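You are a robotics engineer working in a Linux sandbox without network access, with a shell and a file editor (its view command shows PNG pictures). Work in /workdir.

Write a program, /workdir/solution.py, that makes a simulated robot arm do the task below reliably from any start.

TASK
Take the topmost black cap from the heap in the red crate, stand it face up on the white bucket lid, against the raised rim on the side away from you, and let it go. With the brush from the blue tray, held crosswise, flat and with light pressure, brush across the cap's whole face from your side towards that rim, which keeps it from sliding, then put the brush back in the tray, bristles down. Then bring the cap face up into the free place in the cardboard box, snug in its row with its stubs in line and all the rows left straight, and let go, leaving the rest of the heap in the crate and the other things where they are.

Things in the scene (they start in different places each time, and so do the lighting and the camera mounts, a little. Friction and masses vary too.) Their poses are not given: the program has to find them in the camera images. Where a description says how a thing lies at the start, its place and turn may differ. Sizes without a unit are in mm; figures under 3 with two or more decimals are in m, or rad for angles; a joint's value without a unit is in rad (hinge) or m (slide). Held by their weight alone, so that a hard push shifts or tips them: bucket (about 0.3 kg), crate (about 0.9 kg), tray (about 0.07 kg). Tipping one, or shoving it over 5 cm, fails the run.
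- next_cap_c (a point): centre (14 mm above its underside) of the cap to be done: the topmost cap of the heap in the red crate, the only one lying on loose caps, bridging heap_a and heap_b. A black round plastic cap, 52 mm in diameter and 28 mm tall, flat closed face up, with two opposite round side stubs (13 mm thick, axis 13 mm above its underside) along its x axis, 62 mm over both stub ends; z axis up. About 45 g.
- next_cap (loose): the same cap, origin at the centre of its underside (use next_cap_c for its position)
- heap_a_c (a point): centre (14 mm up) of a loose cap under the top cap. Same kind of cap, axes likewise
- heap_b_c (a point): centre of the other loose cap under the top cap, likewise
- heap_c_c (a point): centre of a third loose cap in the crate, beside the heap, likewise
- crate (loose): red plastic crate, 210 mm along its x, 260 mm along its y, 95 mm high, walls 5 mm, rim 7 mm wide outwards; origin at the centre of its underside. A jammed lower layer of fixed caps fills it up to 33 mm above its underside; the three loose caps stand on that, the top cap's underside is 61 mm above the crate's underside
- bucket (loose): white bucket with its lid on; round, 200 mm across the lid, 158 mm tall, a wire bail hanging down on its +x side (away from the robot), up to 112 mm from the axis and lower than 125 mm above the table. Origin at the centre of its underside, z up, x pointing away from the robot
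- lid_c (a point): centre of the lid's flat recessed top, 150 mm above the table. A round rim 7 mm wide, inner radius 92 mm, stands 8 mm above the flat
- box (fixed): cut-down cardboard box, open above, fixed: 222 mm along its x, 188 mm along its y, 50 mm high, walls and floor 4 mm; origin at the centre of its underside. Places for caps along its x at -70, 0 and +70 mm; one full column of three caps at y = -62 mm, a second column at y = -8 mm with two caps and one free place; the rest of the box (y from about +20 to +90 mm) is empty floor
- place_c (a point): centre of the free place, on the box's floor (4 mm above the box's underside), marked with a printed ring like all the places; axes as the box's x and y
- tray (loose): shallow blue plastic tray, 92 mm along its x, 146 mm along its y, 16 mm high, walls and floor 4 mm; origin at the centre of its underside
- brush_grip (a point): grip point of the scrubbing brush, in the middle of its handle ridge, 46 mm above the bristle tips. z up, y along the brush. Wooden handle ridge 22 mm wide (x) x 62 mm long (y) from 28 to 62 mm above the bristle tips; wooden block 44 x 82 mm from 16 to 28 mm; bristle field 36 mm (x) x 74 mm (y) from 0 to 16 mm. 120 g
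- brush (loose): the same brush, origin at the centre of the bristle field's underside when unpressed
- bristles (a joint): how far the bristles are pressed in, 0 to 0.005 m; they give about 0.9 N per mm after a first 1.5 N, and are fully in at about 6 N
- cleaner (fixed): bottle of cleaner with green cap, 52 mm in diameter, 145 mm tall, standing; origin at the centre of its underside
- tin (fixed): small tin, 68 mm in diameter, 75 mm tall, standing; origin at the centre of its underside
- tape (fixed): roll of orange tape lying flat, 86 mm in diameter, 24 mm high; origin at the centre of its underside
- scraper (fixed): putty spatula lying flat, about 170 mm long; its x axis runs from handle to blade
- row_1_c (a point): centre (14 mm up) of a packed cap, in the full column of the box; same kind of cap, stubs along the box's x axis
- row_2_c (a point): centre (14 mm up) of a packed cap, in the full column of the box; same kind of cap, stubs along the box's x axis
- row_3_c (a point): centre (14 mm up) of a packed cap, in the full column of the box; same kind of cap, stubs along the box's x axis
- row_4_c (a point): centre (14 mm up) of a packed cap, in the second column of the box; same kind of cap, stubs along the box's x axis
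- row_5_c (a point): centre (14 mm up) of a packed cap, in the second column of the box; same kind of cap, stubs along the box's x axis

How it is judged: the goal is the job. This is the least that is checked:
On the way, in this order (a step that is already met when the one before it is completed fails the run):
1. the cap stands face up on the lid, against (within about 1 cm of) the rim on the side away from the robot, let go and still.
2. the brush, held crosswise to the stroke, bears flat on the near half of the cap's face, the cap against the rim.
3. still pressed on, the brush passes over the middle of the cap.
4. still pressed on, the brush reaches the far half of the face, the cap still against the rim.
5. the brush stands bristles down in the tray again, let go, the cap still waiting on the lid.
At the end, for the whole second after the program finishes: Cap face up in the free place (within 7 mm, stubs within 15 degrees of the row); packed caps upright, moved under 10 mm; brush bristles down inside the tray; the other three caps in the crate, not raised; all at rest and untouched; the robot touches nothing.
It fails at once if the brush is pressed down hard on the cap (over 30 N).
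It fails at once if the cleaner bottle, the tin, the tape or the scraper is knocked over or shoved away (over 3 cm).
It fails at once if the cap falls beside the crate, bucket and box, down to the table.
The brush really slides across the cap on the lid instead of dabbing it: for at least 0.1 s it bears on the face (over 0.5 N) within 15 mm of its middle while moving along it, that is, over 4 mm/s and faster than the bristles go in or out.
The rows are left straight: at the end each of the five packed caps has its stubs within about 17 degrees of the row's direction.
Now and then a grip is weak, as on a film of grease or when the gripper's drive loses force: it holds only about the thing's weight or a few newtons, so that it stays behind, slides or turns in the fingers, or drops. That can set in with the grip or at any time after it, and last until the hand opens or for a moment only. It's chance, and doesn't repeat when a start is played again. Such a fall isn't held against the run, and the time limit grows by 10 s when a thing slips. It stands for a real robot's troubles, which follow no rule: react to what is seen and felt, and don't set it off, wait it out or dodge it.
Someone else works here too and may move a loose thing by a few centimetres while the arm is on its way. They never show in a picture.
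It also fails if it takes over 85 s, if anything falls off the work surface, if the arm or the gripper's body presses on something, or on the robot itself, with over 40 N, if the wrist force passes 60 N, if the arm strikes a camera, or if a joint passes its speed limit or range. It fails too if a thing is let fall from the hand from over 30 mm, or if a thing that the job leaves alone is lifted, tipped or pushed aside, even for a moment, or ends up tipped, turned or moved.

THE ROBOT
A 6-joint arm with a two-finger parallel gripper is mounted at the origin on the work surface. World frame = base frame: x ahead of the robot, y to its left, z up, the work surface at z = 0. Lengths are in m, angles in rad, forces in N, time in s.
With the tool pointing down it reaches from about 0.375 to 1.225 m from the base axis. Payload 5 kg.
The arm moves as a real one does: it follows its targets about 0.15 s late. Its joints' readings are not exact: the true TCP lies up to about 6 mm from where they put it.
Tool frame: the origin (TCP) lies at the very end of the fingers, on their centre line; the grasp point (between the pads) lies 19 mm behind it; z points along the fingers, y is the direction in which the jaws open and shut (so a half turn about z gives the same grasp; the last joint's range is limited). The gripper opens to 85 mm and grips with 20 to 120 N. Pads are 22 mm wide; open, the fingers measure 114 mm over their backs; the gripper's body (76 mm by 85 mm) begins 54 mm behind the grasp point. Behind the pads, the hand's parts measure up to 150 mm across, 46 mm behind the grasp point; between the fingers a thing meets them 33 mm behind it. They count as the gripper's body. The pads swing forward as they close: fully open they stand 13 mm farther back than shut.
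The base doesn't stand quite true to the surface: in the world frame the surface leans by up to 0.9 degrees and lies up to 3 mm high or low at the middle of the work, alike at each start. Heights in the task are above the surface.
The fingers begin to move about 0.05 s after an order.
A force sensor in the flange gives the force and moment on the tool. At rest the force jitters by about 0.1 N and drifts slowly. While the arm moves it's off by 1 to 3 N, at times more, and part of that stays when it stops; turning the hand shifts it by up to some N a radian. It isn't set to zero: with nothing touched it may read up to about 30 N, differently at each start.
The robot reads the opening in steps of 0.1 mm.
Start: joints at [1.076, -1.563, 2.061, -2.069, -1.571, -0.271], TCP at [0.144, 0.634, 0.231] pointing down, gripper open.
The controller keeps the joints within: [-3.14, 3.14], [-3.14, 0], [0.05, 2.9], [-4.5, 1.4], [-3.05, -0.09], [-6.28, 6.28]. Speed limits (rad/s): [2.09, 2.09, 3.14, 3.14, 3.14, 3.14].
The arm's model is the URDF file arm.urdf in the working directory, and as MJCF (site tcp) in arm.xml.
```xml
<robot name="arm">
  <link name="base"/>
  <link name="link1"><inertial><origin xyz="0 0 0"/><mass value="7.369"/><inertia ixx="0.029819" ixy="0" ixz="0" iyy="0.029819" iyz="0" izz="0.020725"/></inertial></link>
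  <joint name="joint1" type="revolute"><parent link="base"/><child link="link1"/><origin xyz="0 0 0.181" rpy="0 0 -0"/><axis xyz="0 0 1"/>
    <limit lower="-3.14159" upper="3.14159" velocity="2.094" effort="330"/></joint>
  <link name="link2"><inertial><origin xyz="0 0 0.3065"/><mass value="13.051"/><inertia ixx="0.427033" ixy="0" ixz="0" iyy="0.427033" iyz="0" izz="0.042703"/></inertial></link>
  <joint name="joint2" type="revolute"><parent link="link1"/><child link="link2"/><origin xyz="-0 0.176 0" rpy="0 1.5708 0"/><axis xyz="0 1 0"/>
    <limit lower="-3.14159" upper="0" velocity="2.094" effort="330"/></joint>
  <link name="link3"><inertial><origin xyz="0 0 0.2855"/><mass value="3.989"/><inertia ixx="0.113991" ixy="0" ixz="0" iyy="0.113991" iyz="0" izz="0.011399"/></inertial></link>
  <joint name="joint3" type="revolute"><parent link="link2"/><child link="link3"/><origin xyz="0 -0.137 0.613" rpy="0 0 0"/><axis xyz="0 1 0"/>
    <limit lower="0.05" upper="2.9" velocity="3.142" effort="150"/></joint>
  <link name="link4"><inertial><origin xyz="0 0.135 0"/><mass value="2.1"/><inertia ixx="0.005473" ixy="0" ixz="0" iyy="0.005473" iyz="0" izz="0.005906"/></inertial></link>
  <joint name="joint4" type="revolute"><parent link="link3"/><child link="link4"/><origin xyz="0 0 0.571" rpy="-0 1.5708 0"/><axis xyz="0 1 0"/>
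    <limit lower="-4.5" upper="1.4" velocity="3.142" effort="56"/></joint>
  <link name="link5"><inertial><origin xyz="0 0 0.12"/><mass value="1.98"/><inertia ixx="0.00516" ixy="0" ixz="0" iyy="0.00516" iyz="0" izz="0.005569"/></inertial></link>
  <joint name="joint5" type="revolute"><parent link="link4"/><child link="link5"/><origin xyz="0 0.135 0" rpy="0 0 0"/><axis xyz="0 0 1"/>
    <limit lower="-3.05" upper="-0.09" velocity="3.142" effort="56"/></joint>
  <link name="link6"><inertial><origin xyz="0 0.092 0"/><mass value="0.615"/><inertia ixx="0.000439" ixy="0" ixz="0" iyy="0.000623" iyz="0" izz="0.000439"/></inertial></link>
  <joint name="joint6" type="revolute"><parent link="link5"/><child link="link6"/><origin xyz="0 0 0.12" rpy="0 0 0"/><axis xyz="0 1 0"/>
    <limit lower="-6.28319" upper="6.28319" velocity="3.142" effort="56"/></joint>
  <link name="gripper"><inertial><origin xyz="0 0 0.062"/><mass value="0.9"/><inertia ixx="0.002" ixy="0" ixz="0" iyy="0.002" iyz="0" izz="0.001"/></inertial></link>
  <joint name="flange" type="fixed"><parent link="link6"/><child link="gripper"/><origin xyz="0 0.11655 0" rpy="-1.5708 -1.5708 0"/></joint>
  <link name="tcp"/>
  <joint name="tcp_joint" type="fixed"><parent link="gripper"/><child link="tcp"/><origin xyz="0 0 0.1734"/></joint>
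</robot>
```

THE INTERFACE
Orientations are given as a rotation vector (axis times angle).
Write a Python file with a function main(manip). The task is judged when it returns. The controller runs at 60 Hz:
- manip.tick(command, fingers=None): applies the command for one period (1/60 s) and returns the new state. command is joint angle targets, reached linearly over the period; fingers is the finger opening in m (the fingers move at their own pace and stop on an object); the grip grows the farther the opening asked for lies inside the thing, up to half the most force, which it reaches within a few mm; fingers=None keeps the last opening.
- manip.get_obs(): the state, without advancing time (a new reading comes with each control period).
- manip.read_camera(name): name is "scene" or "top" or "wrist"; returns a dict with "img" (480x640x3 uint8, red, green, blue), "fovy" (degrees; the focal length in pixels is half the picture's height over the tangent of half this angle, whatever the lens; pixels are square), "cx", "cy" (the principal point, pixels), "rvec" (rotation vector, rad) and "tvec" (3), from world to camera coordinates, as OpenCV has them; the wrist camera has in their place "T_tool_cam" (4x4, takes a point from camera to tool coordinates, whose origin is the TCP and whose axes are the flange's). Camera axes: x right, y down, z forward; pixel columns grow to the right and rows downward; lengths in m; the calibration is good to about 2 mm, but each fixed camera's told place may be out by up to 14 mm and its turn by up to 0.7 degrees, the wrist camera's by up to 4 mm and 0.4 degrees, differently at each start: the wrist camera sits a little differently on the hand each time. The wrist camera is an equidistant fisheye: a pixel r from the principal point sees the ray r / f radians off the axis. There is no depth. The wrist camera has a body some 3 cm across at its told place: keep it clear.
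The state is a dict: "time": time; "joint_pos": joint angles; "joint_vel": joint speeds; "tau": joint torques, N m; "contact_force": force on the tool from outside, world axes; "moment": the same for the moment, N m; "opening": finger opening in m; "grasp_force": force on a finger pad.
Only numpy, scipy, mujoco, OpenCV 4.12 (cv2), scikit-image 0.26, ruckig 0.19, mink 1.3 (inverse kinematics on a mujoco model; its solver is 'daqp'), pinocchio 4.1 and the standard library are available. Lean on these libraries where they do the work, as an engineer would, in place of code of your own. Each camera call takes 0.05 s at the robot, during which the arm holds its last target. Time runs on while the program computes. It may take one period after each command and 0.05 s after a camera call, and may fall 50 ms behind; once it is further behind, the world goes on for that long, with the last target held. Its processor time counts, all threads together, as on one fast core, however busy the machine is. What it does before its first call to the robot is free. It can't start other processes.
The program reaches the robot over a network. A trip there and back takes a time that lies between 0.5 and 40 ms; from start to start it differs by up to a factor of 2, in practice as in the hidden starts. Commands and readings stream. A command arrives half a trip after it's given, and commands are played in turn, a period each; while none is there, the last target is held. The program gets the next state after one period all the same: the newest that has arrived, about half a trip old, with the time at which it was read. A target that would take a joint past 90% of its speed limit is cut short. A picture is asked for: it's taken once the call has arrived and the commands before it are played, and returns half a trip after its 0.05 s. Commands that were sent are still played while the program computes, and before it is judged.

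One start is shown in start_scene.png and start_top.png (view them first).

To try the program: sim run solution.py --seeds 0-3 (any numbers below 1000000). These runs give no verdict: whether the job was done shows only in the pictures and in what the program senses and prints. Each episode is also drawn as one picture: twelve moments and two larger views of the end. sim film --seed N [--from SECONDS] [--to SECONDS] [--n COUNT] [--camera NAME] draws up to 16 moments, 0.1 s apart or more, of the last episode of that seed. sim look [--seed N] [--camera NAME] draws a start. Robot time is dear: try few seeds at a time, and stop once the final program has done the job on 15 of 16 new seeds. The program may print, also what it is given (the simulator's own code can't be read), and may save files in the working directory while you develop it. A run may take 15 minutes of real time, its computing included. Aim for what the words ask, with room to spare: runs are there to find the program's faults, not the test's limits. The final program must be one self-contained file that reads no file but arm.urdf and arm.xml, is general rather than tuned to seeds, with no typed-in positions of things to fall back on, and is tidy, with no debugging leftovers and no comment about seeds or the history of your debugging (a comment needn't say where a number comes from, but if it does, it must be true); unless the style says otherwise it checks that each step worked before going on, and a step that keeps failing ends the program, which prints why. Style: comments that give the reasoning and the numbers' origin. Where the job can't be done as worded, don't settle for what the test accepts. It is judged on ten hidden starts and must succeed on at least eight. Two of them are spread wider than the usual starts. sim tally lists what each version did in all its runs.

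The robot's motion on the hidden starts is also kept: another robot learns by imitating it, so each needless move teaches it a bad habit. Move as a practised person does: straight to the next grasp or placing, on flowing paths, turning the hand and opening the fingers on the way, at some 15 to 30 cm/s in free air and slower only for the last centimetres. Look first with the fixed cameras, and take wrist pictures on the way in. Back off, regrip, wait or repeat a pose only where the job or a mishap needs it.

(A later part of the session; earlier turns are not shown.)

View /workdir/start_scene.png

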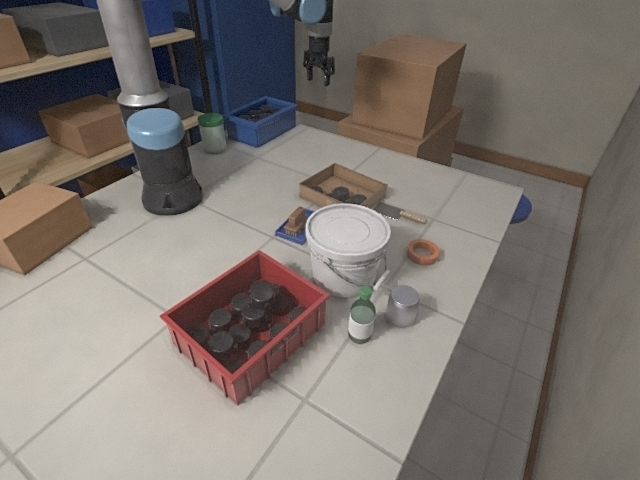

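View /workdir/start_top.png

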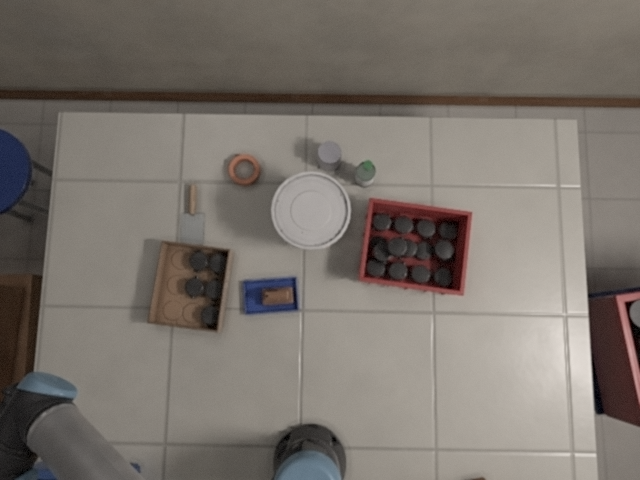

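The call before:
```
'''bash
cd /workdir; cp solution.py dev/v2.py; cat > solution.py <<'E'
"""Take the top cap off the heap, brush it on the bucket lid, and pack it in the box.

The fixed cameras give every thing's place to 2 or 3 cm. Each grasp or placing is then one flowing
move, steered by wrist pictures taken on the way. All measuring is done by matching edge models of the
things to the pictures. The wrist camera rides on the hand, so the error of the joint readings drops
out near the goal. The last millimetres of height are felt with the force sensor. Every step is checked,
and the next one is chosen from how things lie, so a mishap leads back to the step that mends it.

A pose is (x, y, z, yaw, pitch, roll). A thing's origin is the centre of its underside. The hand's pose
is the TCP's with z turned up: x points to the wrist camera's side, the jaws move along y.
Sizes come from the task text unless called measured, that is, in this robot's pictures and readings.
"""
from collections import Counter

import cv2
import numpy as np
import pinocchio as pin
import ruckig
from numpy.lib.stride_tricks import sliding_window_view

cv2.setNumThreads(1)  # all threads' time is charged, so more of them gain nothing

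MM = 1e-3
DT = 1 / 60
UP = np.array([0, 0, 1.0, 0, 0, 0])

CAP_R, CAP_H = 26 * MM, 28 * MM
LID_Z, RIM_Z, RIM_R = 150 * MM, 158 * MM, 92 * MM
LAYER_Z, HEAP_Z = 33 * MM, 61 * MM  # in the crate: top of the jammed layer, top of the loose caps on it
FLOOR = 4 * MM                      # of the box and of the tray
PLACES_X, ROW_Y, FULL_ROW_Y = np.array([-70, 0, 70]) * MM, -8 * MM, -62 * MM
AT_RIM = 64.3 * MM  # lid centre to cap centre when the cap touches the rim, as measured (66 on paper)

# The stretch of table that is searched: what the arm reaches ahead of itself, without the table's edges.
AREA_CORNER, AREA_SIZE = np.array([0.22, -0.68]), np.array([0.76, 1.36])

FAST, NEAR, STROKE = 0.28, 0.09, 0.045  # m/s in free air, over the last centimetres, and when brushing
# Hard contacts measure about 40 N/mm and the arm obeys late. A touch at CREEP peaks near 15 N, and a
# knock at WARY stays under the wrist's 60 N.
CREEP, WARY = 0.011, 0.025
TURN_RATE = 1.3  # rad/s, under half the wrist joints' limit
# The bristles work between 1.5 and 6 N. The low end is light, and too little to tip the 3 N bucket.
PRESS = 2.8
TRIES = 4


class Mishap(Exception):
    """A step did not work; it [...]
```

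        a, b = cv2.Sobel(flat, -1, 0, 1, scale=1 / 8), cv2.Sobel(flat, -1, 1, 0, scale=1 / 8)
        if not signed:
            a, b, contrast = a * a - b * b, 2 * a * b, contrast ** 2
        if flat.ndim == 3:
            a, b = (cv2.cvtColor(c, cv2.COLOR_RGB2GRAY) for c in (a, b))
        a, b = (cv2.GaussianBlur(c * free, (3, 3), 0.5 if signed else 0.9) for c in (a, b))
        return np.array([a, b]) / (cv2.magnitude(a, b) + contrast)

    def stencils(self, edges, poses, z, signed):
        """For each pose, the model's points and normals as they appear in an edge field at level z."""
        R, t = np.array([turn(p).T for p in poses]), np.array(poses)[:, None, :3]
        a = onto(self.eye, edges[:, :3] @ R + t, z)
        along = onto(self.eye, (edges[:, :3] + 1e-4 * edges[:, 3:]) @ R + t, z) - a
        angle = np.arctan2(along[..., 0], -along[..., 1]) * (1 if signed else 2)
        return a[..., :2], np.stack([np.cos(angle), np.sin(angle)], -1).astype(np.float32)

    def score_map(self, image, edges, guess, reach, res, contrast, yaws=(0,), signed=False):
        """Agreement (at most 1) with the picture for every turn and shift of the guess."""
        z, n = guess[2] + edges[:, 2].max(), round(reach / res)
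        xy, normals = self.stencils(edges, [guess + pose(yaw=a) for a in yaws], z, signed)
        low = xy.min((0, 1))
        cells = np.round((xy - low) / res).astype(int)
        shape = tuple(cells.max((0, 1)) + 2 * n + 1)
        field = self.edge_field(image, np.r_[low - n * res, z], shape, res, contrast, signed)
        windows = sliding_window_view(field, (2 * n + 1, 2 * n + 1), (1, 2))
        return np.array([np.einsum("cnij,nc->ij", windows[:, c[:, 0], c[:, 1]], normal)
                         for c, normal in zip(cells, normals)]) / len(edges)

    def scan(self, image, edges, guess, reach, res, contrast, yaws=(0,), signed=False):
        """The best pose in the score map, and its score."""
        return best_of(self.score_map(image, edges, guess, reach, res, contrast, yaws, signed), guess, res, yaws)

    def rate(self, image, edges, poses, res, contrast, signed):
        """Agreement with the picture for each of a list of poses."""
        z = poses[0][2] + edges[:, 2].max()
        xy, normals = self.stencils(edges, poses, z, signed)
        low = xy.min((0, 1)) - 3 * res
        cells = ((xy - low) / res).astype(np.float32)
        shape = tuple(cells.max((0, 1)).astype(int) + 4)
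        field = cv2.merge(self.edge_field(image, np.r_[low, z], shape, res, contrast, signed))
        return (cv2.remap(field, cells[..., ::-1].copy(), None, cv2.INTER_LINEAR) * normals).sum(2).mean(1)

    def fit(self, image, edges, guess, sigma, spans, signed=False):
        """Refine a pose by robust least squares on the nearest edges, sought within each span (pixels) in turn.

        sigma is the doubt in each coordinate of the guess; 0 keeps it fixed. Also returns the share of
        visible samples that end on an edge, or 0 if those would let the model slide along them."""
        p, free = guess.copy(), np.flatnonzero(sigma)
        edges = edges[self.sample(self.free, place(edges[:, :3], p)) > 0]
        if len(edges) < 15:
            return p, 0.0
        for span in spans:
            uv = self.project(place(edges[:, :3], p))
            t = self.project(place(edges[:, :3] + 1e-4 * edges[:, 3:], p)) - uv
            normal = np.c_[-t[:, 1], t[:, 0]] / np.linalg.norm(t, axis=1)[:, None]
            offset, strength = nearest_edges(image, uv, normal, span, signed)
            J = np.stack([((self.project(place(edges[:, :3], p + 1e-5 * np.eye(6)[k])) - uv) * normal).sum(1)
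                          for k in free], 1) * 1e5
            step, prior = np.zeros(len(free)), sigma[free] ** -2
            for _ in range(4):
                w = strength ** 2 / (strength ** 2 + 16) / (1 + ((offset - J @ step) / (span / 4)) ** 2)
                step = np.linalg.solve(J.T @ (J * w[:, None]) + np.diag(prior),
                                       J.T @ (w * offset) + prior * (guess - p)[free])
            p[free] += step
        agree = (np.abs(offset - J @ step) < 1.3) & (strength > 2)
        pinned = np.linalg.eigvalsh(normal[agree].T @ normal[agree])[0] > 5
        return p, agree.mean() * pinned


def nearest_edges(image, uv, normal, span, signed):
    """Along each normal, the offset and strength of the steepest edge, near ones preferred."""
    s = spread(span + 1, 0.5)
    rays = (uv[:, None] + s[:, None] * normal[:, None]).astype(np.float32)
    profile = cv2.remap(image, rays, None, cv2.INTER_LINEAR, borderMode=cv2.BORDER_REPLICATE)
    slope, s = (profile[:, :-2] - profile[:, 2:]).reshape(len(uv), len(s) - 2, -1), s[1:-1]
    slope = np.maximum(slope[..., 0], 0) if signed else np.sqrt((slope ** 2).mean(2))
    i = 1 + np.argmax((slope * np.exp(-0.5 * (s / span) ** 2))[:, 1:-1], 1)
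    a, b, c = (slope[np.arange(len(i)), i + k] for k in (-1, 0, 1))
    return s[i] + 0.5 * np.clip(0.5 * (c - a) / np.maximum(2 * b - a - c, 1e-6), -1, 1), b  # parabola's top


def best_of(scores, guess, res, yaws=(0,)):
    k, i, j = np.unravel_index(np.argmax(scores), scores.shape)
    n = scores.shape[1] // 2
    return guess + pose((i - n) * res, (j - n) * res, 0, yaws[k]), scores.max()


def peaks(scores, guess, res, yaws, floor):
    """Separate maxima of a score map, best first."""
    found, n = [], round(25 * MM / res)
    while scores.max() > floor and len(found) < 14:
        found.append(best_of(scores, guess, res, yaws))
        _, i, j = np.unravel_index(np.argmax(scores), scores.shape)
        scores[:, max(i - n, 0):i + n, max(j - n, 0):j + n] = 0
    return found


# ---------------------------------------------------------------- finding the containers
# Each locate_* returns a pose and a quality between 0 and 1. Height shows only as apparent size, so it
# is left to the wrist camera, which is near.

def colour_blobs(top):
    """Rough places of the red crate, the brown box and the blue tray."""
    res = 8 * MM
    flat, _ = top.flatten(top.rgb, np.r_[AREA_CORNER, BOX.height], tuple((AREA_SIZE / res).astype(int)), res)
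    flat /= np.median(flat[::2, ::2], (0, 1))  # most of it is bare table, which shows the light's colour
    red, green, blue = cv2.split(3 * flat / flat.sum(2, keepdims=True))
    places = []
    for walls, tint, most in ((CRATE, red - green - 2 * np.abs(green - blue), 0.4),
                              (BOX, np.minimum(red - green, 2 * (green - blue)), 0.15),
                              (TRAY, blue - np.maximum(red, green), 0.4)):
        inside, around = (cv2.blur(np.clip(tint - 0.04, 0, most), tuple((walls.outer[::-1] * k / res).astype(int)),
                                   borderType=cv2.BORDER_CONSTANT) for k in (1, 1.5))
        cell = np.unravel_index(np.argmax(inside - around), tint.shape)
        places.append(pose(*AREA_CORNER + np.array(cell) * res))
    return places


def locate_rim(view, walls, guess, reach, swing=0.16):
    """Crate or box: the coloured outline is unmistakable, the rim's two edges are then more exact."""
    sigma = pose(0.02, 0.02, 2 * MM * view.on_wrist, 0.1)
    p, _ = view.scan(view.warmth, walls.outline(view, guess), guess, reach, 3.5 * MM, 4, spread(swing, 0.04), True)
    p, _ = view.fit(view.warmth, walls.outline(view, p), p, sigma, (10, 6, 4), signed=True)
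    if walls is CRATE and view.on_wrist:  # seen edge-on, its glossy wall mirrors the table and shifts the outline
        p, _ = view.scan(view.rgb, walls.rim, p, 12 * MM, 1.5 * MM, 5, spread(0.02, 0.02))
    return view.fit(view.rgb, walls.rim, p, sigma, (3, 2, 2))


def locate_lid(view, guess, reach):
    p, _ = view.scan(view.grey, LID, guess, reach, max(2 * MM, reach / 90), 4, signed=True)
    return view.fit(view.grey, LID, p, pose(0.02, 0.02, 2 * MM * view.on_wrist), (5, 4, 3, 2), signed=True)


def locate_tray(view, guess, reach, swing=0.24):
    blue = -view.warmth
    p, _ = view.scan(blue, TRAY.outline(view, guess), guess, reach, 2.5 * MM, 5, spread(swing, 0.08), True)
    for spans in ((6, 4), (3, 2)):
        p, quality = view.fit(blue, TRAY.outline(view, p), p, pose(0.02, 0.02, 0, 0.1), spans, signed=True)
    return p, quality


def free_place(view, box):
    """The x of the place where cardboard shows instead of a black face."""
    return max(PLACES_X, key=lambda x: view.sample(view.warmth, place(CAP_FACE + [x, ROW_Y, FLOOR], box)).mean())


# ---------------------------------------------------------------- the two things that are handled

class Thing:
    """`openings` are the finger openings to come with, for free and for tight places."""
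    pose = None

    def in_hand(self, view, gripped):
        """Its pose in the hand, and whether it has slipped from how it was gripped.

        Either it sits as gripped, give or take the error of aiming, or it has slid along the fingers and
        swung about the line through the pads. The second has to fit clearly better to be believed."""
        edges = self.grip_edges(view, compose(view.hand, gripped))

        def best(options):
            scores = self.rate(view, edges, [compose(view.hand, p) for p in options])
            return options[np.argmax(scores)], scores.max()
        steady, steady_score = best([gripped + pose(x, y, 0, yaw) for x in spread(1.5 * MM, 0.5 * MM)
                                     for y in spread(0.5 * MM, 0.5 * MM) for yaw in self.yaw_play])
        pivot, start = UP * 10 * MM, np.r_[gripped[0], steady[1:]]
        swung = [compose(pivot + pose(pitch=a), start - pivot) for a in np.radians(spread(24, 4))]
        slipped, slipped_score = best([p + UP * z for p in swung for z in self.slides])
        return (slipped, True) if slipped_score > steady_score + self.clearly else (steady, False)


class Cap(Thing):
    name, width, openings = "cap", 2 * CAP_R, (70 * MM, 58 * MM)
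    body = [model(circle(30, 0, 12), circle(28, 29, 12))[:, :3]]
    yaw_play, slides, clearly = spread(0.03, 0.03), np.arange(-13, 7) * MM, 0.08

    @staticmethod
    def grip(degrees, shift=0.0):
        """The hand in the cap's frame. 15 mm deep, the fingertips stay 5 mm above the lid's rim."""
        return compose(pose(yaw=np.radians(degrees)), pose(shift, 0, CAP_H - 15 * MM - pad_setback(2 * CAP_R)))

    @staticmethod
    def rings(view, p):
        eye = place(view.eye, inverse(p))
        shows = np.linalg.norm(onto(eye, CAP_FOOT[:, :3], 26 * MM)[:, :2], axis=1) > CAP_R
        return np.vstack([CAP_TOP, CAP_FOOT[shows]])

    def grip_edges(self, view, p):
        return np.vstack([self.rings(view, p), CAP_MARKS])

    @staticmethod
    def rate(view, edges, poses):
        return view.rate(view.grey, edges, poses, 0.5 * MM, 1.5, False)

    def locate(self, view, guess, reach):
        """Its pose at the guessed height, or None. Caps at other heights look the wrong size."""
        p, score = view.scan(view.rgb, CAP_TOP, guess, reach, 1 * MM, 2)
        # Black on black, the rings alone can be 2 or 3 mm out, so the faint marks are sought together with them.
        res, yaws = 0.5 * MM, np.radians(np.arange(-90, 90, 3))
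        scores = view.score_map(view.grey, CAP_MARKS, p, 3 * MM, res, 1.2, yaws)
        scores += view.score_map(view.grey, self.rings(view, p), p, 3 * MM, res, 1.5)
        p, _ = best_of(scores, p, res, yaws)
        return p if score > 0.5 and self.is_black(view, p) else None

    @staticmethod
    def is_black(view, p):
        """Tells a face from the rings printed in the box and on the lid."""
        face = place(CAP_FACE, p)
        grey, warmth = (np.median(view.sample(image, face)) for image in (view.grey, view.warmth))
        return abs(warmth) < 0.2 * grey + 4 and grey < 0.9 * np.percentile(view.grey[::8, ::8], 85)

    @staticmethod
    def candidates(view, around):
        return peaks(view.score_map(view.rgb, CAP_TOP, around, 0.15, 1.5 * MM, 2.5), around, 1.5 * MM, (0,), 0.4)


class Brush(Thing):
    name, width, openings = "brush", 22 * MM, (46 * MM, 34 * MM)
    body = [block((-24, 24), (-43, 43), (0, 29)), block((-12, 12), (-32, 32), (28, 63))]
    yaw_play, slides, clearly = (0,), np.arange(-21, 13, 1.5) * MM, 0.03
    # Across the ridge, fingertips 10 mm above the block; or higher, to lift the camera over the bucket.
    grips = [pose(0, 0, z * MM, np.pi / 2) for z in (38, 46)]

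    @staticmethod
    def outline(view, p):
        return silhouette(place(view.eye, inverse(p)), BRUSH_BLOCK, BRUSH_REST, 3)

    def grip_edges(self, view, p):
        edges = np.vstack([self.outline(view, p), BRUSH_HOLE])
        return edges[place(edges[:, :3], relative(view.hand, p))[:, 0] > 10 * MM]  # the end before the fingers

    @staticmethod
    def rate(view, edges, poses):
        return view.rate(view.warmth, edges, poses, 0.5 * MM, 3, True)

    def locate(self, view, guess, reach):
        """Its pose at the guessed height, or None."""
        p, _ = view.scan(view.warmth, self.outline(view, guess), guess, reach, 2 * MM, 5, spread(0.4, 0.1), True)
        for spans in ((6, 4), (3, 2)):
            p, quality = view.fit(view.warmth, self.outline(view, p), p, pose(0.02, 0.02, 0, 0.2), spans, True)
        return p if quality > 0.65 else None

    @staticmethod
    def candidates(view, around):
        yaws, top = spread(np.pi / 2, 0.15), model(rectangle(*BRUSH_BLOCK[0], 3))
        return peaks(view.score_map(view.warmth, top, around, 0.15, 3 * MM, 4, yaws, True), around, 3 * MM, yaws, 0.3)


# ---------------------------------------------------------------- the arm

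class Leg:
    """A straight, jerk-limited displacement, which `bow` may bend sideways. Speed builds up in 1.5 ramps."""

    def __init__(self, delta, start, speed, ramp=0.3, bow=0.0):
        self.delta, self.start, self.bow = delta, start, bow
        self.length = max(np.linalg.norm(delta[:3]), np.abs(delta[3:]).max() * speed / TURN_RATE, 1e-6)
        goal = ruckig.InputParameter(1)
        goal.target_position = [self.length]
        goal.max_velocity, goal.max_acceleration, goal.max_jerk = [speed], [speed / ramp], [2 * speed / ramp ** 2]
        self.profile = ruckig.Trajectory(1)
        ruckig.Ruckig(1).calculate(goal, self.profile)
        self.end = start + self.profile.duration

    def at(self, t):
        u = self.profile.at_time(min(max(t - self.start, 0), self.profile.duration))[0][0] / self.length
        return self.delta * u + self.bow * 4 * u * (1 - u)


class Arm:
    """The hand's target is the sum of all running legs. Legs that overlap in time round the corner
    between them, and a correction is just one more leg, so the path never has to stop."""
    FLIP = np.diag([1.0, -1, -1])  # between the tool frame and the hand's

    def __init__(self, manip):
        self.manip = manip
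        self.model = pin.buildModelFromUrdf("arm.urdf")
        self.data, self.tcp = self.model.createData(), self.model.getFrameId("tcp")
        self.state = manip.get_obs()
        self.q = np.array(self.state["joint_pos"])
        self.origin = self.forward(self.q)
        self.legs, self.clock, self.hurry = [], 0.0, 0
        self.fingers, self.gripping, self.lost_at = None, False, None
        self.forces = [self.state["contact_force"]] * 22
        self.mount = None

    def forward(self, q):
        pin.framesForwardKinematics(self.model, self.data, q)
        frame = self.data.oMf[self.tcp]
        return from_matrix(frame.rotation @ self.FLIP, frame.translation)

    def solve(self, p):
        """Newton steps from the last joint targets, which keeps the arm's posture."""
        goal, q = pin.SE3(turn(p) @ self.FLIP, p[:3]), self.q.copy()
        for _ in range(10):
            pin.framesForwardKinematics(self.model, self.data, q)
            error = pin.log6(self.data.oMf[self.tcp].actInv(goal)).vector
            if np.abs(error).max() < 1e-6:
                break
            q += np.linalg.solve(pin.computeFrameJacobian(self.model, self.data, q, self.tcp), error)
        if (q < self.model.lowerPositionLimit + 0.03).any() or (q > self.model.upperPositionLimit - 0.03).any():
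            raise GiveUp("the goal is out of the arm's reach")
        return q

    @property
    def actual(self):
        return self.forward(self.state["joint_pos"])

    @property
    def target(self):
        return self.origin + sum(leg.at(self.clock) for leg in self.legs)

    @property
    def goal(self):
        """Where the legs planned so far will end."""
        return self.origin + sum(leg.delta for leg in self.legs)

    @property
    def end(self):
        return max([leg.end for leg in self.legs], default=self.clock)

    def force(self):
        return np.mean(self.forces[-3:], 0)

    def free_force(self):
        """The sensor has no zero and wanders, so contact is a change from 0.1 to 0.4 s ago."""
        return np.median(self.forces[-22:-6], 0)

    def towards(self, goal):
        delta = goal - self.goal
        delta[3] = wrap(delta[3])
        return delta

    def add(self, leg):
        self.legs.append(leg)
        return leg

    def move(self, goal, speed=FAST, overlap=0.45, bow=0.0):
        """Plan a leg that sets off `overlap` seconds before the others end."""
        return self.add(Leg(self.towards(goal), max(self.end - overlap, self.clock), speed, bow=bow))

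    def steer(self, goal):
        """Correct the goal, from now on, in about half a second."""
        delta = self.towards(goal)
        self.add(Leg(delta, self.clock, np.clip(np.linalg.norm(delta[:3]) / 0.25, 1 * MM, 0.15), ramp=0.2))

    def cancel(self, leg):
        if leg in self.legs:
            self.legs.remove(leg)
            self.origin = self.origin + leg.at(self.clock)

    def tick(self, pace=1.0):
        if self.hurry:
            pace, self.hurry = pace * 1.7, self.hurry - 1
        self.clock += DT * pace
        for leg in [leg for leg in self.legs if leg.end <= self.clock]:
            self.cancel(leg)
        self.q = self.solve(self.target)
        self.state = self.manip.tick(self.q, self.fingers)
        self.forces.append(self.state["contact_force"])

    def step(self):
        """One period, watching the grip: empty fingers go on closing to the opening asked for."""
        self.tick()
        if self.gripping and self.state["opening"] < self.fingers + 3 * MM:
            self.gripping, self.lost_at = False, self.actual
            self.halt()
            raise Mishap("it slipped out of the fingers")

    def run_to(self, t, guarded=False):
        while self.clock < t:
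            self.step()
            if guarded and np.linalg.norm(self.force() - self.free_force()) > 6:  # twice the error in motion
                self.back_off()
                raise Mishap("the hand met something on its way down")

    def halt(self):
        """Brake along the path, in a quarter of a second."""
        for pace in np.linspace(1, 0, 15):
            self.tick(pace)
        self.origin, self.legs = self.target, []

    def back_off(self):
        """The target runs ahead of the arm: put it behind it at once, then rise."""
        self.origin, self.legs = self.goal + self.towards(self.actual) + UP * 3 * MM, []
        self.move(self.goal + UP * 25 * MM, NEAR)

    def calibrate(self):
        """The wrist camera sits up to 4 mm from its told place; the open pads show by how much."""
        shot = self.manip.read_camera("wrist")
        T = shot["T_tool_cam"]
        told = from_matrix(self.FLIP @ T[:3, :3], self.FLIP @ T[:3, 3])
        view = View.wrist(shot, pose(), told)
        pads, quality = view.fit(view.rgb, PADS, pose(), pose(0.01, 0.01, 0.01, 0.004), (12, 10, 6, 4, 4))
        self.mount = relative(pads, told) if quality > 0.6 else told

    def look(self):
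        """A wrist picture on the move.

        The target stands still for some four periods meanwhile. Three hurried periods before and three
        after make that up, and the arm's lag smooths it out."""
        self.hurry = 3
        while self.hurry:
            self.step()
        before = self.state
        shot = self.manip.read_camera("wrist")
        self.state, self.hurry = self.manip.get_obs(), 3
        ahead = max(self.state["time"] - before["time"] - 0.05, 0)  # it is exposed as its 0.05 s begin
        hand = self.forward(before["joint_pos"] + ahead * before["joint_vel"])
        view = View.wrist(shot, hand, self.mount)
        view.hide(hand_body(self.state["opening"]), hand)
        return view

    def close(self, width):
        """Asking for 10 mm less than the width gives the full 60 N; half of that counts as a grip."""
        opening, self.fingers = self.fingers, width - 10 * MM
        for _ in range(30):
            self.step()
            if self.state["grasp_force"] > 30:
                break
        force, gap = self.state["grasp_force"], self.state["opening"]
        if force <= 30 or abs(gap - width) > 4 * MM:
            self.open(opening)
            raise Mishap(f"the fingers closed to {gap / MM:.0f} mm with {force:.0f} N")
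        self.gripping = True

    def open(self, opening):
        """Returns as soon as the pads are clear."""
        self.gripping, self.fingers = False, opening
        clear = min(opening - 1 * MM, self.state["opening"] + 6 * MM)
        for _ in range(30):
            self.step()
            if self.state["opening"] > clear:
                break


# ---------------------------------------------------------------- the job

class Job:
    def __init__(self, manip):
        self.manip, self.arm = manip, Arm(manip)
        self.cap, self.brush = Cap(), Brush()
        self.crate = self.box = self.tray = self.lid = self.place_x = None
        self.holding = self.gripped = self.held = None  # the thing; its pose in the hand, as taken and as seen
        self.heap_views, self.loose_caps = [], []
        self.on_heap, self.brushed, self.packed = True, False, False

    def survey(self):
        """First look, with the fixed cameras."""
        top = View.fixed(self.manip.read_camera("top"))
        crate, box, tray = colour_blobs(top)
        self.crate, crate_quality = locate_rim(top, CRATE, crate, 45 * MM, swing=0.64)
        self.box, box_quality = locate_rim(top, BOX, box, 55 * MM, swing=0.64)
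        self.place_x = free_place(top, self.box)
        self.arm.calibrate()
        self.tray, tray_quality = locate_tray(top, tray, 30 * MM, swing=0.64)
        self.brush.pose = self.tray + UP * FLOOR
        self.spot(self.brush, top, 40 * MM)
        self.lid, lid_quality = locate_lid(top, pose(*AREA_CORNER + AREA_SIZE / 2), 0.33)
        if min(crate_quality, box_quality, tray_quality, lid_quality) < 0.25:
            raise GiveUp("the top camera does not show all of crate, box, tray and bucket")
        # Only the top cap's face lies at the same place in both pictures when drawn at its height.
        # Each is counted from the crate's rim in that picture, which cancels the cameras' errors.
        scene = View.fixed(self.manip.read_camera("scene"))
        crate, _ = locate_rim(scene, CRATE, self.crate, 50 * MM)
        scores = sum(view.score_map(view.rgb, CAP_TOP, pose(*p[:2], HEAP_Z), 0.1, 2 * MM, 3)
                     for view, p in ((top, self.crate), (scene, crate)))
        self.cap.pose, _ = best_of(scores, pose(*crate[:2], HEAP_Z), 2 * MM)
        self.spot(self.cap, scene, 4 * MM)
        self.cap.pose[:2] += (self.crate - crate)[:2]
        self.heap_views.append((scene, crate))

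    # -- how things lie

    def on_lid(self, thing):
        return thing is not self.holding and apart(thing.pose, self.lid) < RIM_R and thing.pose[2] > LID_Z / 2

    def cap_at_rim(self, slack=4 * MM):
        x, y = (self.cap.pose - self.lid)[:2]
        return self.on_lid(self.cap) and abs(np.arctan2(y, x)) < 0.2 and np.hypot(x, y) > AT_RIM - slack

    def brush_in_tray(self):
        corners = place(block((-18, 18), (-37, 37), (0,)), self.brush.pose)
        return self.holding is not self.brush and all(TRAY.holds(self.tray, corner) for corner in corners)

    def packed_caps(self):
        return [compose(self.box, pose(x, y, FLOOR)) for x in PLACES_X for y in (ROW_Y, FULL_ROW_Y)
                if (x, y) != (self.place_x, ROW_Y)]

    def supports(self, p):
        """The heights at which a thing can stand at this place."""
        if apart(p, self.lid) < RIM_R:
            return [self.lid[2] + LID_Z, self.lid[2] + LID_Z + CAP_H]
        if CRATE.holds(self.crate, p):
            return [self.crate[2] + LAYER_Z, self.crate[2] + HEAP_Z]
        if BOX.holds(self.box, p):
            return [self.box[2] + FLOOR, self.box[2] + FLOOR + CAP_H]
        return [self.tray[2] + (FLOOR if TRAY.holds(self.tray, p) else 0)]

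    def settled(self, p):
        """The pose stood level on the nearest support."""
        return pose(*p[:2], min(self.supports(p), key=lambda z: abs(z - p[2])), p[3])

    def room(self, hands, opening):
        """For each hand pose, its least distance from the containers and the other caps."""
        outline = hand_points(opening)
        points = np.array([place(outline, hand) for hand in hands])
        gaps = [walls.distance(p, points) for walls, p in ((CRATE, self.crate), (BOX, self.box), (TRAY, self.tray))]
        gaps += [cylinder_distance(self.lid, 0.1, RIM_Z, points)]
        gaps += [cylinder_distance(p, CAP_R, CAP_H, points) for p in self.packed_caps() + self.loose_caps]
        return np.min(gaps, (0, 2))

    # -- looking. The see_* update what they look for, allow for its having been moved, and say if they saw it.

    def look(self):
        view = self.arm.look()
        if self.holding:
            self.held, slipped = self.holding.in_hand(view, self.gripped)
            if slipped:
                print(f"the {self.holding.name} has shifted in the fingers")
                self.gripped = self.held
            view.hide(self.holding.body, compose(view.hand, self.held))
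            self.arm.step()  # keeps the commands flowing between two long computations
        return view

    def see_crate(self, view):
        crate, quality = locate_rim(view, CRATE, self.crate, 60 * MM)
        if quality > 0.7:
            self.cap.pose, self.crate = compose(crate, relative(self.crate, self.cap.pose)), crate
            if self.on_heap:
                self.heap_views.append((view, crate))
        return quality > 0.7

    def see_lid(self, view):
        lid, quality = locate_lid(view, self.lid, 60 * MM)
        if quality > 0.35:  # white on white: often only the rim's inner edge shows
            for thing in filter(self.on_lid, (self.cap, self.brush)):
                thing.pose = thing.pose + lid - self.lid
            self.lid = lid
        return quality > 0.35

    def see_tray(self, view):
        view.hide(BUCKET_BODY, self.lid)
        # The large lid nearby gives the table's height better than the small tray could.
        tray, quality = locate_tray(view, at_height(self.tray, self.lid[2]), 60 * MM)
        if quality > 0.5:
            if TRAY.holds(self.tray, self.brush.pose):
                self.brush.pose = compose(tray, relative(self.tray, self.brush.pose))
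            self.tray = tray
        return quality > 0.5

    def see_box(self, view):
        box, quality = locate_rim(view, BOX, self.box, 40 * MM)
        if quality > 0.7:
            self.box = box
        return quality > 0.7

    @staticmethod
    def spot(thing, view, reach):
        found = thing.locate(view, thing.pose, reach)
        if found is not None:
            thing.pose = found
        return found is not None

    def see(self, thing, view):
        """First what it stands on, which gives its height, then the thing itself."""
        reach = 45 * MM
        if self.on_lid(thing):
            self.see_lid(view)
        elif TRAY.holds(self.tray, thing.pose):
            self.see_tray(view)
        elif BOX.holds(self.box, thing.pose):
            self.see_box(view)
            reach = 20 * MM  # among caps of the same height, a wider search could find a neighbour
        elif thing is self.cap and CRATE.holds(self.crate, thing.pose):
            self.see_crate(view)
            reach = reach if self.on_heap else 20 * MM
        self.arm.step()
        return self.spot(thing, view, reach)

    def is_other_cap(self, p):
        """Whether a cap at p is a packed one, or one that lay in the crate from the start."""
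        if any(apart(p, other) < 25 * MM for other in self.packed_caps()):
            return True
        if not CRATE.holds(self.crate, p) or p[2] > self.crate[2] + (LAYER_Z + HEAP_Z) / 2:
            return False
        return any(view.scan(view.rgb, CAP_TOP, compose(crate, relative(self.crate, p)), 3 * MM, MM, 2)[1] > 0.45
                   for view, crate in self.heap_views)

    def search(self, thing, view):
        """The likeliest upright pose of the thing within 15 cm of where it was lost, or None."""
        levels = [self.tray[2], *self.supports(self.crate), *self.supports(self.lid)]
        options = [(score, self.settled(p)) for z in levels if z < view.hand[2]
                   for p, score in thing.candidates(view, pose(*thing.pose[:2], z))
                   if abs(self.settled(p)[2] - z) < 8 * MM]
        options.sort(key=lambda option: -option[0])
        found = [p for p in (thing.locate(view, p, 8 * MM) for _, p in options) if p is not None]
        if thing is self.cap:
            others = [self.is_other_cap(p) for p in found]
            self.loose_caps = [p for p, other in zip(found, others) if other and CRATE.holds(self.crate, p)]
            found = [p for p, other in zip(found, others) if not other]
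        return found[0] if found else None

    def find(self, thing):
        """Look for a lost thing: from over it, then from higher up, then with the camera on its other side."""
        arm = self.arm
        arm.fingers = thing.openings[0]
        low, high = max(arm.goal[2], self.supports(thing.pose)[0] + 90 * MM), self.travel_height() + 60 * MM
        for z, yaw in ((low, arm.goal[3]), (high, arm.goal[3]), (high, arm.goal[3] + 3)):
            self.hop(pose(*thing.pose[:2], z, yaw))
            arm.run_to(arm.end + 0.15)
            found = self.search(thing, self.look())
            if found is not None:
                thing.pose, self.on_heap = found, self.on_heap and thing is not self.cap
                return
        raise GiveUp(f"the {thing.name} does not stand upright anywhere near where it was lost")

    # -- moving

    def travel_height(self):
        """Hand height that passes 22 mm over the bucket, the tallest thing, and over what stands on it."""
        standing = [thing for thing in (self.cap, self.brush) if thing is not self.holding]
        top = max([self.lid[2] + RIM_Z] + [place(np.vstack(t.body), t.pose)[:, 2].max() for t in standing])
        return top + 22 * MM - (self.held[2] if self.holding else 0)

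    def hop(self, goal):
        """Plan up, across and down as one arc, and return the leg across.

        The overlaps round the corners within about 25 mm of the upright legs, which clears the walls of
        the crate and a bucket close beside the tray. Short hops stay low."""
        arm, start = self.arm, self.arm.goal
        high = max(goal[2], self.travel_height() if apart(start, goal) > 40 * MM else start[2])
        if high > start[2] + 1 * MM:
            arm.move(at_height(start, high), overlap=np.inf)
        # A long chord would pass too near the base for the hand to point down, so it is bowed outwards.
        middle = (start + goal)[:2] / 2
        least = min(0.45, np.linalg.norm(start[:2]), np.linalg.norm(goal[:2]))
        across = arm.move(at_height(goal, high), overlap=0.55 if high - arm.target[2] > 80 * MM else 0.35,
                          bow=pose(*middle * max(least / np.linalg.norm(middle) - 1, 0)))
        if high > goal[2] + 1 * MM:
            arm.move(goal, overlap=0.5)
        return across

    def approach(self, aim, see, hover, speed=NEAR, opening=None):
        """Go to aim(), straight down over the last `hover`. Returns with that last leg under way.

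        One picture is taken as the goal comes into view and one as the last leg begins. If that one
        asks for more than a small correction, the hand stops and lines up first."""
        arm = self.arm
        goal = aim() + UP * hover
        far = apart(arm.goal, goal) > 40 * MM
        across = self.hop(goal)
        arm.run_to(across.start + 0.4 * far)
        arm.fingers = opening or arm.fingers
        if far:
            arm.run_to(across.end - (0.25 if arm.target[2] > goal[2] + 50 * MM else 0.55))
            if see(self.look()):
                arm.steer(aim() + UP * hover)
        for _ in range(3):
            arm.run_to(arm.end - 0.4)
            arm.run_to(arm.move(aim(), speed, overlap=0.4).start + 0.2)
            if see(self.look()) and apart(aim(), arm.goal) < 8 * MM and self.turning(aim()) < 0.3:
                arm.steer(aim())
                return
            arm.halt()
            self.hop(aim() + UP * hover)
        arm.run_to(arm.end)
        raise Mishap("the goal is not to be seen where it should be")

    def turning(self, hand):
        return abs(self.arm.towards(hand)[3])

    def easiest(self, hands, opening):
        """Of the hand poses with 3 mm of room, the one that takes the least turning; else the roomiest."""
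        turns = np.array([self.turning(hand) for hand in hands])
        return hands[np.argmax(np.minimum(self.room(hands, opening), 3 * MM) - 0.3 * MM * turns)]

    def pick(self, thing, grips):
        """Take the thing, unless it is in the hand already. Both things look the same after a half turn."""
        if self.holding is thing:
            return
        arm = self.arm

        def hands():
            return [compose(thing.pose + pose(yaw=a), grip) for grip in grips for a in (0, np.pi)]
        opening = next((o for o in thing.openings if self.room(hands(), o).max() > 3 * MM), thing.openings[-1])
        room = self.room(hands(), opening).max()
        if room < -2 * MM:
            raise GiveUp(f"the {thing.name} lies where the fingers have no room")
        try:
            self.approach(lambda: self.easiest(hands(), opening), lambda view: self.see(thing, view), 45 * MM,
                          NEAR if opening == thing.openings[0] else WARY, opening)
        except Mishap:
            self.find(thing)
            raise
        arm.run_to(arm.end + 0.05, guarded=True)
        arm.close(thing.width)
        self.holding = thing
        self.held = self.gripped = relative(arm.goal, thing.pose) * [1, 0, 1, 1, 1, 1]  # the jaws centre it

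    def hands_for(self, p):
        """The two hand poses that put the held thing at p."""
        return [compose(p + pose(yaw=a), inverse(self.held)) for a in (0, np.pi)]

    def lower(self, aim, see, hover, threshold, shy=pose(), watch=False):
        """Bring the held thing down until it bears with `threshold` N. Returns the force without contact.

        The move ends 7 mm high, twice the worst error of height, and blends into a creep. It comes down
        `shy` to one side and slides over at the end, so as not to land on what it is to stand against.
        With `watch`, the goal is looked at once more on the way, as it may yet be moved."""
        arm, early = self.arm, UP * 7 * MM
        self.approach(lambda: aim() + shy + early, see, hover)
        arrival, planned = arm.end, aim()
        creep = arm.move(arm.goal - UP * 16 * MM, CREEP)
        arm.add(Leg(-shy, arrival, 0.02, ramp=0.12))
        while arm.clock < creep.end + 0.2:
            arm.step()
            if watch and arm.clock > arrival - 0.2:
                watch = False
                if see(self.look()) and apart(aim(), planned) > 4.5 * MM:
                    arm.back_off()
                    raise Mishap("the goal has moved")
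            free = arm.free_force()
            if arm.force()[2] - free[2] > (threshold if arm.clock > arrival else 5):  # braking upsets the reading
                arm.cancel(creep)
                if arm.actual[2] > planned[2] + 17 * MM:  # more than a slide in the fingers could explain
                    arm.back_off()
                    raise Mishap("it touched down too early")
                return free
        arm.back_off()
        raise Mishap("there was nothing to set it on")

    def set_down(self, aim, see, hover, threshold, shy=pose(), loose=True):
        """Stand the held thing at its goal. If that is loose, make sure it is still there before letting go."""
        arm = self.arm
        self.lower(aim, see, hover, threshold, shy, watch=loose)
        arm.origin[2] += arm.actual[2] - arm.goal[2]  # stop pressing
        arm.run_to(arm.end)
        held = self.held
        if loose and see(self.look()) and apart(compose(arm.goal, held), compose(aim(), self.held)) > 4.5 * MM:
            arm.back_off()
            raise Mishap("it touched down beside its place")

    def let_go(self, opening, rise, look_after):
        """Open, rise, and see on the way where the thing was left."""
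        arm, thing = self.arm, self.holding
        thing.pose, self.holding = self.settled(compose(arm.goal, self.held)), None
        arm.open(opening)
        arm.run_to(arm.move(pose(*arm.goal[:4]) + UP * rise, FAST if rise > 80 * MM else 0.15).start + look_after)
        if not self.see(thing, self.look()):
            self.find(thing)

    # -- the steps

    def stand_cap(self):
        # Up to 30 degrees from square to the stubs, the 22 mm pads keep well clear of them.
        self.pick(self.cap, [self.cap.grip(angle) for angle in spread(30, 5)])

        def aim():  # the bucket's x, away from the robot, is the world's; stubs along the rim let the body touch it
            return min(self.hands_for(self.lid + pose(AT_RIM, 0, LID_Z, np.pi / 2)), key=self.turning)
        self.set_down(aim, self.see_lid, 28 * MM, 2.0, shy=pose(-3 * MM))
        self.let_go(64 * MM, 40 * MM, 0.25)
        if not self.cap_at_rim():
            raise Mishap("the cap does not stand against the rim")

    def brush_cap(self):
        """One stroke, from 22 mm before the cap's centre to 21 mm beyond it.

        The 36 mm of bristles thus sweep the whole face, while the brush's middle stays over it."""
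        arm = self.arm
        self.pick(self.brush, self.brush.grips)

        def aim():
            return min(self.hands_for(pose(*self.cap.pose[:3]) + pose(-22 * MM, 0, CAP_H)), key=self.turning)

        def see(view):
            if not self.see_lid(view):
                return False
            cap, score = view.scan(view.rgb, CAP_TOP, self.cap.pose, 45 * MM, 1 * MM, 2)
            if score > 0.7 and self.cap.is_black(view, cap):  # else the brush hides it, and it goes with the lid
                self.cap.pose = cap
            if not self.cap_at_rim(7 * MM):
                arm.halt()
                raise Mishap("the cap has left the rim")
            return True
        free = self.lower(aim, see, 18 * MM, 1.0)  # the bristles answer with 1.5 N at once
        lowest, loads = arm.goal[2] - 12 * MM, []
        stroke = arm.add(Leg(pose(43 * MM), arm.clock + 0.1, STROKE, ramp=0.2))
        while arm.clock < stroke.end:
            loads.append(arm.force()[2] - free[2])
            # 3 mm/s per N on 0.9 N/mm settles in 0.4 s, slowly enough for the arm's lag of 0.15 s.
            arm.origin[2] = max(arm.origin[2] + np.clip(3 * MM * (loads[-1] - PRESS), -CREEP, CREEP) * DT, lowest)
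            arm.step()
        arm.move(arm.goal + UP * 22 * MM, 0.15)
        if np.percentile(loads, 10) < 1:
            raise Mishap("the brush did not bear on the cap all the way")
        self.brushed = True

    def return_brush(self):
        self.pick(self.brush, self.brush.grips)
        self.set_down(lambda: self.easiest(self.hands_for(self.tray + UP * FLOOR), 44 * MM), self.see_tray,
                      35 * MM, 1.0)
        self.let_go(44 * MM, self.cap.pose[2] + CAP_H + 30 * MM - self.arm.goal[2], 0.25)
        if not self.brush_in_tray():
            raise Mishap("the brush does not stand in the tray")

    def pack_cap(self):
        """There is 2 mm between the rows and 8 mm between stubs, so the fingers go in on a diagonal.

        With the jaws at 47 degrees to the row and the cap 5 mm off the pads' middle, one finger stands
        in the gap between two neighbours and the other on the empty side, 3 mm or more from caps and
        walls. At an end place only the diagonal that leads from the middle of the full row will do."""
        self.pick(self.cap, [self.cap.grip(-43 * side, 5 * MM) for side in (1, -1) if side * self.place_x >= 0])

        def aim():  # the camera goes on the empty side
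            hands = self.hands_for(compose(self.box, pose(self.place_x, ROW_Y, FLOOR)))
            return max(hands, key=lambda hand: np.sin(hand[3] - self.box[3]))
        self.set_down(aim, self.see_box, 45 * MM, 2.0, shy=pose(*2 * MM * turn(self.box)[:2, 1]), loose=False)
        self.let_go(57 * MM, 70 * MM, 0.75)
        error = relative(self.box, self.cap.pose) - pose(self.place_x, ROW_Y)
        if np.linalg.norm(error[:2]) > 5 * MM or abs(wrap(error[3], np.pi)) > np.radians(10):
            raise Mishap("the cap is not in line with its row")
        self.arm.run_to(self.arm.end + 0.1)
        self.packed = True

    def next_step(self):
        if self.brushed:
            return self.pack_cap if self.brush_in_tray() else self.return_brush
        if self.cap_at_rim():
            return self.brush_cap
        return self.return_brush if self.holding is self.brush else self.stand_cap

    def run(self):
        self.survey()
        failures = Counter()
        while not self.packed:
            step = self.next_step()
            try:
                step()
                print(f"{step.__name__}: done")
            except Mishap as mishap:
                print(f"{step.__name__}: {mishap}")
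                failures[step] += 1
                if failures[step] == TRIES:
                    raise GiveUp(f"{step.__name__} failed {TRIES} times") from mishap
                if self.holding and not self.arm.gripping:
                    thing, self.holding = self.holding, None
                    thing.pose = self.settled(at_height(self.arm.lost_at, 0))
                    self.find(thing)


def main(manip):
    try:
        Job(manip).run()
    except GiveUp as reason:
        print("stopped:", reason)
E
cat > dev/rec.py <<'E'
# development wrapper: runs solution.py unchanged, records what it sensed and prints diagnostics
import sys,pickle,time,traceback,numpy as np
sys.path.insert(0,'/workdir'); sys.dont_write_bytecode=True
import solution as S
class Proxy:
    def __init__(s,m): s.m=m; s.log=[]; s.pics=[]
    def get_obs(s): return s.m.get_obs()
    def tick(s,q,f=None):
        o=s.m.tick(q,f); s.log.append((q,f,o)); return o
    def read_camera(s,n):
        c=s.m.read_camera(n); s.pics.append([n,c,s.m.get_obs(),None,'']); return c
def f(i):
    if isinstance(i,np.ndarray): return np.round(i*[1e3,1e3,1e3,57.3,57.3,57.3],1)[:6 if abs(i[4:]).max()>1e-3 else 4].tolist()
    return round(float(i),2) if isinstance(i,(float,np.floating)) else i
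def after(o,n,g):
    h=getattr(o,n)
    def w(*a,**k):
        r=h(*a,**k); g(r,*a); return r
    w.__name__=n; setattr(o,n,w)
def main(manip,proxy=Proxy):
    p=proxy(manip); orig=S.View.wrist.__func__
    def wrist(cls,shot,hand,mount):
        p.pics[-1][3]=(hand,mount); return orig(cls,shot,hand,mount)
    S.View.wrist=classmethod(wrist)
    say=S.print=lambda *a: print('%5.1f'%(p.log[-1][2]['time'] if p.log else 0),*map(f,a))
    for n in('locate_rim','locate_lid','locate_tray'): after(S,n,lambda r,*a,n=n:say('  .',n,*r))
    for c in(S.Cap,S.Brush): after(c,'locate',lambda r,s,*a:say('  .',s.name,r))
    after(S.Thing,'in_hand',lambda r,s,v,g:say('  . held',r[0]-g,r[1]))
    after(S.Job,'lower',lambda r,j,aim,*a:say('touch',(j.arm.actual-aim())[2]*1e3))
    after(S.Job,'search',lambda r,*a:say('search',r))
    after(S.Job,'stand_cap',lambda r,j:say('gap',j.cap.pose-j.lid))
    after(S.Job,'return_brush',lambda r,j:say('intray',S.relative(j.tray,j.brush.pose)))
    after(S.Job,'pack_cap',lambda r,j:say('packed',j.place_x,S.relative(j.box,j.cap.pose)-S.pose(j.place_x,S.ROW_Y)))
    try: S.main(p)
    except Exception: traceback.print_exc(file=sys.stdout)
    k=time.time_ns(); pickle.dump((p.log,p.pics),open(f'/workdir/data/run_{k}.pkl','wb')); print(f'REC {k}')
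E
cat > dev/t14.py <<'E'
# margins of the survey's heap search and of the colour test
import sys,time;sys.path.insert(0,'/workdir/dev')
from show import *
import solution as S
for seed in sys.argv[1:]:
    log,pics=load(seed);d={p[0]:p[1] for p in pics[:3]};d['obs']=log[0][2];j=Job(M(d));j.survey();top=View.fixed(d['top']);sc,cr=j.heap_views[0];c0=relative(j.crate,j.cap.pose)
    s=sum(v.score_map(v.rgb,CAP_TOP,pose(*p[:2],HEAP_Z),.1,.002,3) for v,p in((top,j.crate),(sc,cr)));out=[round(float(x[1]),2) for x in peaks(s,pose(),.002,(0,),0)[:2]]
    for p in pics[3:5]:
        v=view(p);j.see_crate(v);out+=['|']+[round(float(x[1]),2) for x in peaks(v.score_map(v.rgb,CAP_TOP,j.cap.pose,.045,.001,2),pose(),.002,(0,),0)[:2]]
        ok=j.spot(j.cap,v,.045);face=place(CAP_FACE,j.cap.pose);g,w=(np.median(v.sample(i,face)) for i in(v.grey,v.warmth));out+=[ok,'g',round(float(g/np.percentile(v.grey[::8,::8],85)),2),'w',round(float(w/g),2)]
    print(seed,*out,((relative(j.crate,j.cap.pose)-c0)[:2]*1e3).round())
E
python3 dev/t14.py 0 1 2 3 5 6 7 8 9 10 11 12 13 14
python3 dev/setinj.py 7,2,1.0,0.3 9,2,5.4,0.3 13,3,1.1,0.25 14,1,0.75,0.25; dev/go.sh 7,9,13,14 dev/inj.py > dev/o.txt; grep -v -E '  \. |printed|drawn' dev/o.txt
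```

```text
0 1.43 0.84 | 0.86 0.48 True g 0.5 w 0.05 | 0.8 0.52 True g 0.46 w 0.05 [-1. -3.]
1 1.34 0.78 | 0.7 0.43 True g 0.37 w 0.05 | 0.76 0.47 True g 0.37 w 0.05 [1. 2.]
2 1.29 0.7 | 0.82 0.47 True g 0.4 w 0.05 | 0.84 0.46 True g 0.37 w 0.05 [ 2. -2.]
3 1.27 0.74 | 0.87 0.48 True g 0.42 w 0.05 | 0.9 0.35 True g 0.41 w 0.05 [-0.  3.]
5 1.44 0.75 | 0.9 0.59 True g 0.47 w 0.05 | 0.9 0.41 True g 0.48 w 0.05 [-0.  1.]
6 1.1 0.75 | 0.9 0.58 True g 0.41 w 0.06 | 0.89 0.49 True g 0.39 w 0.06 [ 1. -0.]
7 1.09 0.67 | 0.9 0.55 True g 0.42 w 0.03 | 0.9 0.47 True g 0.39 w 0.03 [-3. -2.]
8 1.16 0.96 | 0.88 0.52 True g 0.53 w 0.04 | 0.85 0.5 True g 0.43 w 0.03 [-3.  6.]
9 1.26 0.95 | 0.78 0.37 True g 0.42 w 0.07 | 0.73 0.41 True g 0.4 w 0.06 [ 2. -0.]
10 1.16 0.71 | 0.71 0.5 True g 0.38 w 0.07 | 0.68 0.48 True g 0.34 w 0.07 [-0. -1.]
11 1.29 0.68 | 0.68 0.48 True g 0.39 w 0.04 | 0.8 0.41 True g 0.28 w 0.04 [-1.  1.]
12 1.26 0.93 | 0.91 0.41 True g 0.59 w 0.03 | 0.9 0.51 True g 0.52 w 0.03 [0. 6.]
13 1.15 0.68 | 0.89 0.39 True g 0.47 w 0.05 | 0.91 0.36 True g 0.48 w 0.05 [-1.  0.]
14 1.0 0.73 | 0.83 0.45 True g 0.53 w 0.06 | 0.88 0.45 True g 0.57 w 0.06 [-2.  2.]
seed 7: ran (25.02 s, 0.57 s of it while the program computed)
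  peaks (forces smoothed over 0.04 s; joint_speed as a share of its limit): {'wrist_N': 10.81, 'joint_speed': 0.41}
    INJECT [2, 1.0, 0.3]
      8.5 touch -1.52
      9.2 gap [63.6, 1.6, 150.0, 90.0]
      9.2 stand_cap: done
     13.8 brush_cap: it slipped out of the fingers
     14.8 search [439.2, -17.1, 3.4, -9.1]
     18.9 search None
     20.3 search None
     23.4 search None
     23.4 stopped: the brush does not stand upright anywhere near where it was lost
seed 9: ran (11.7 s)
  peaks (forces smoothed over 0.04 s; joint_speed as a share of its limit): {'wrist_N': 20.95, 'joint_speed': 0.36}; upsets: ['bucket was moved 22 mm at 7.6 s']
    INJECT [2, 5.4, 0.3]
      7.8 stand_cap: the goal has moved
      9.7 touch 1.12
     10.4 gap [65.3, -1.2, 150.0, 88.3]
     10.4 stand_cap: done
     10.4 stopped: the brush lies where the fingers have no room
seed 13: ran (10.57 s)
  peaks (forces smoothed over 0.04 s; joint_speed as a share of its limit): {'wrist_N': 12.82, 'joint_speed': 0.32}; upsets: ['bucket was moved 32 mm at 2.9 s']
    INJECT [3, 1.1, 0.25]
      8.6 touch 0.5
      9.2 gap [64.4, -0.4, 150.0, -90.0]
      9.2 stand_cap: done
      9.2 stopped: the brush lies where the fingers have no room
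seed 14: ran (34.54 s, 0.15 s of it while the program computed)
  peaks (forces smoothed over 0.04 s; joint_speed as a share of its limit): {'wrist_N': 18.46, 'joint_speed': 0.48}
    INJECT [1, 0.75, 0.25]
      6.9 stand_cap: it slipped out of the fingers
      7.9 search [556.7, -247.4, 31.8, 63.0]
     14.2 touch -1.58
     14.8 gap [63.2, 1.1, 150.0, 90.0]
     14.8 stand_cap: done
     20.8 touch -0.19
     22.1 brush_cap: done
     25.4 touch 0.18
     26.1 intray [-0.2, -0.2, 4.0, -0.0]
     26.1 return_brush: done
     32.1 touch 0.43
     33.2 packed -0.07 [-0.1, 0.1, 3.6, 0.2]
     33.2 pack_cap: done
4 run
```

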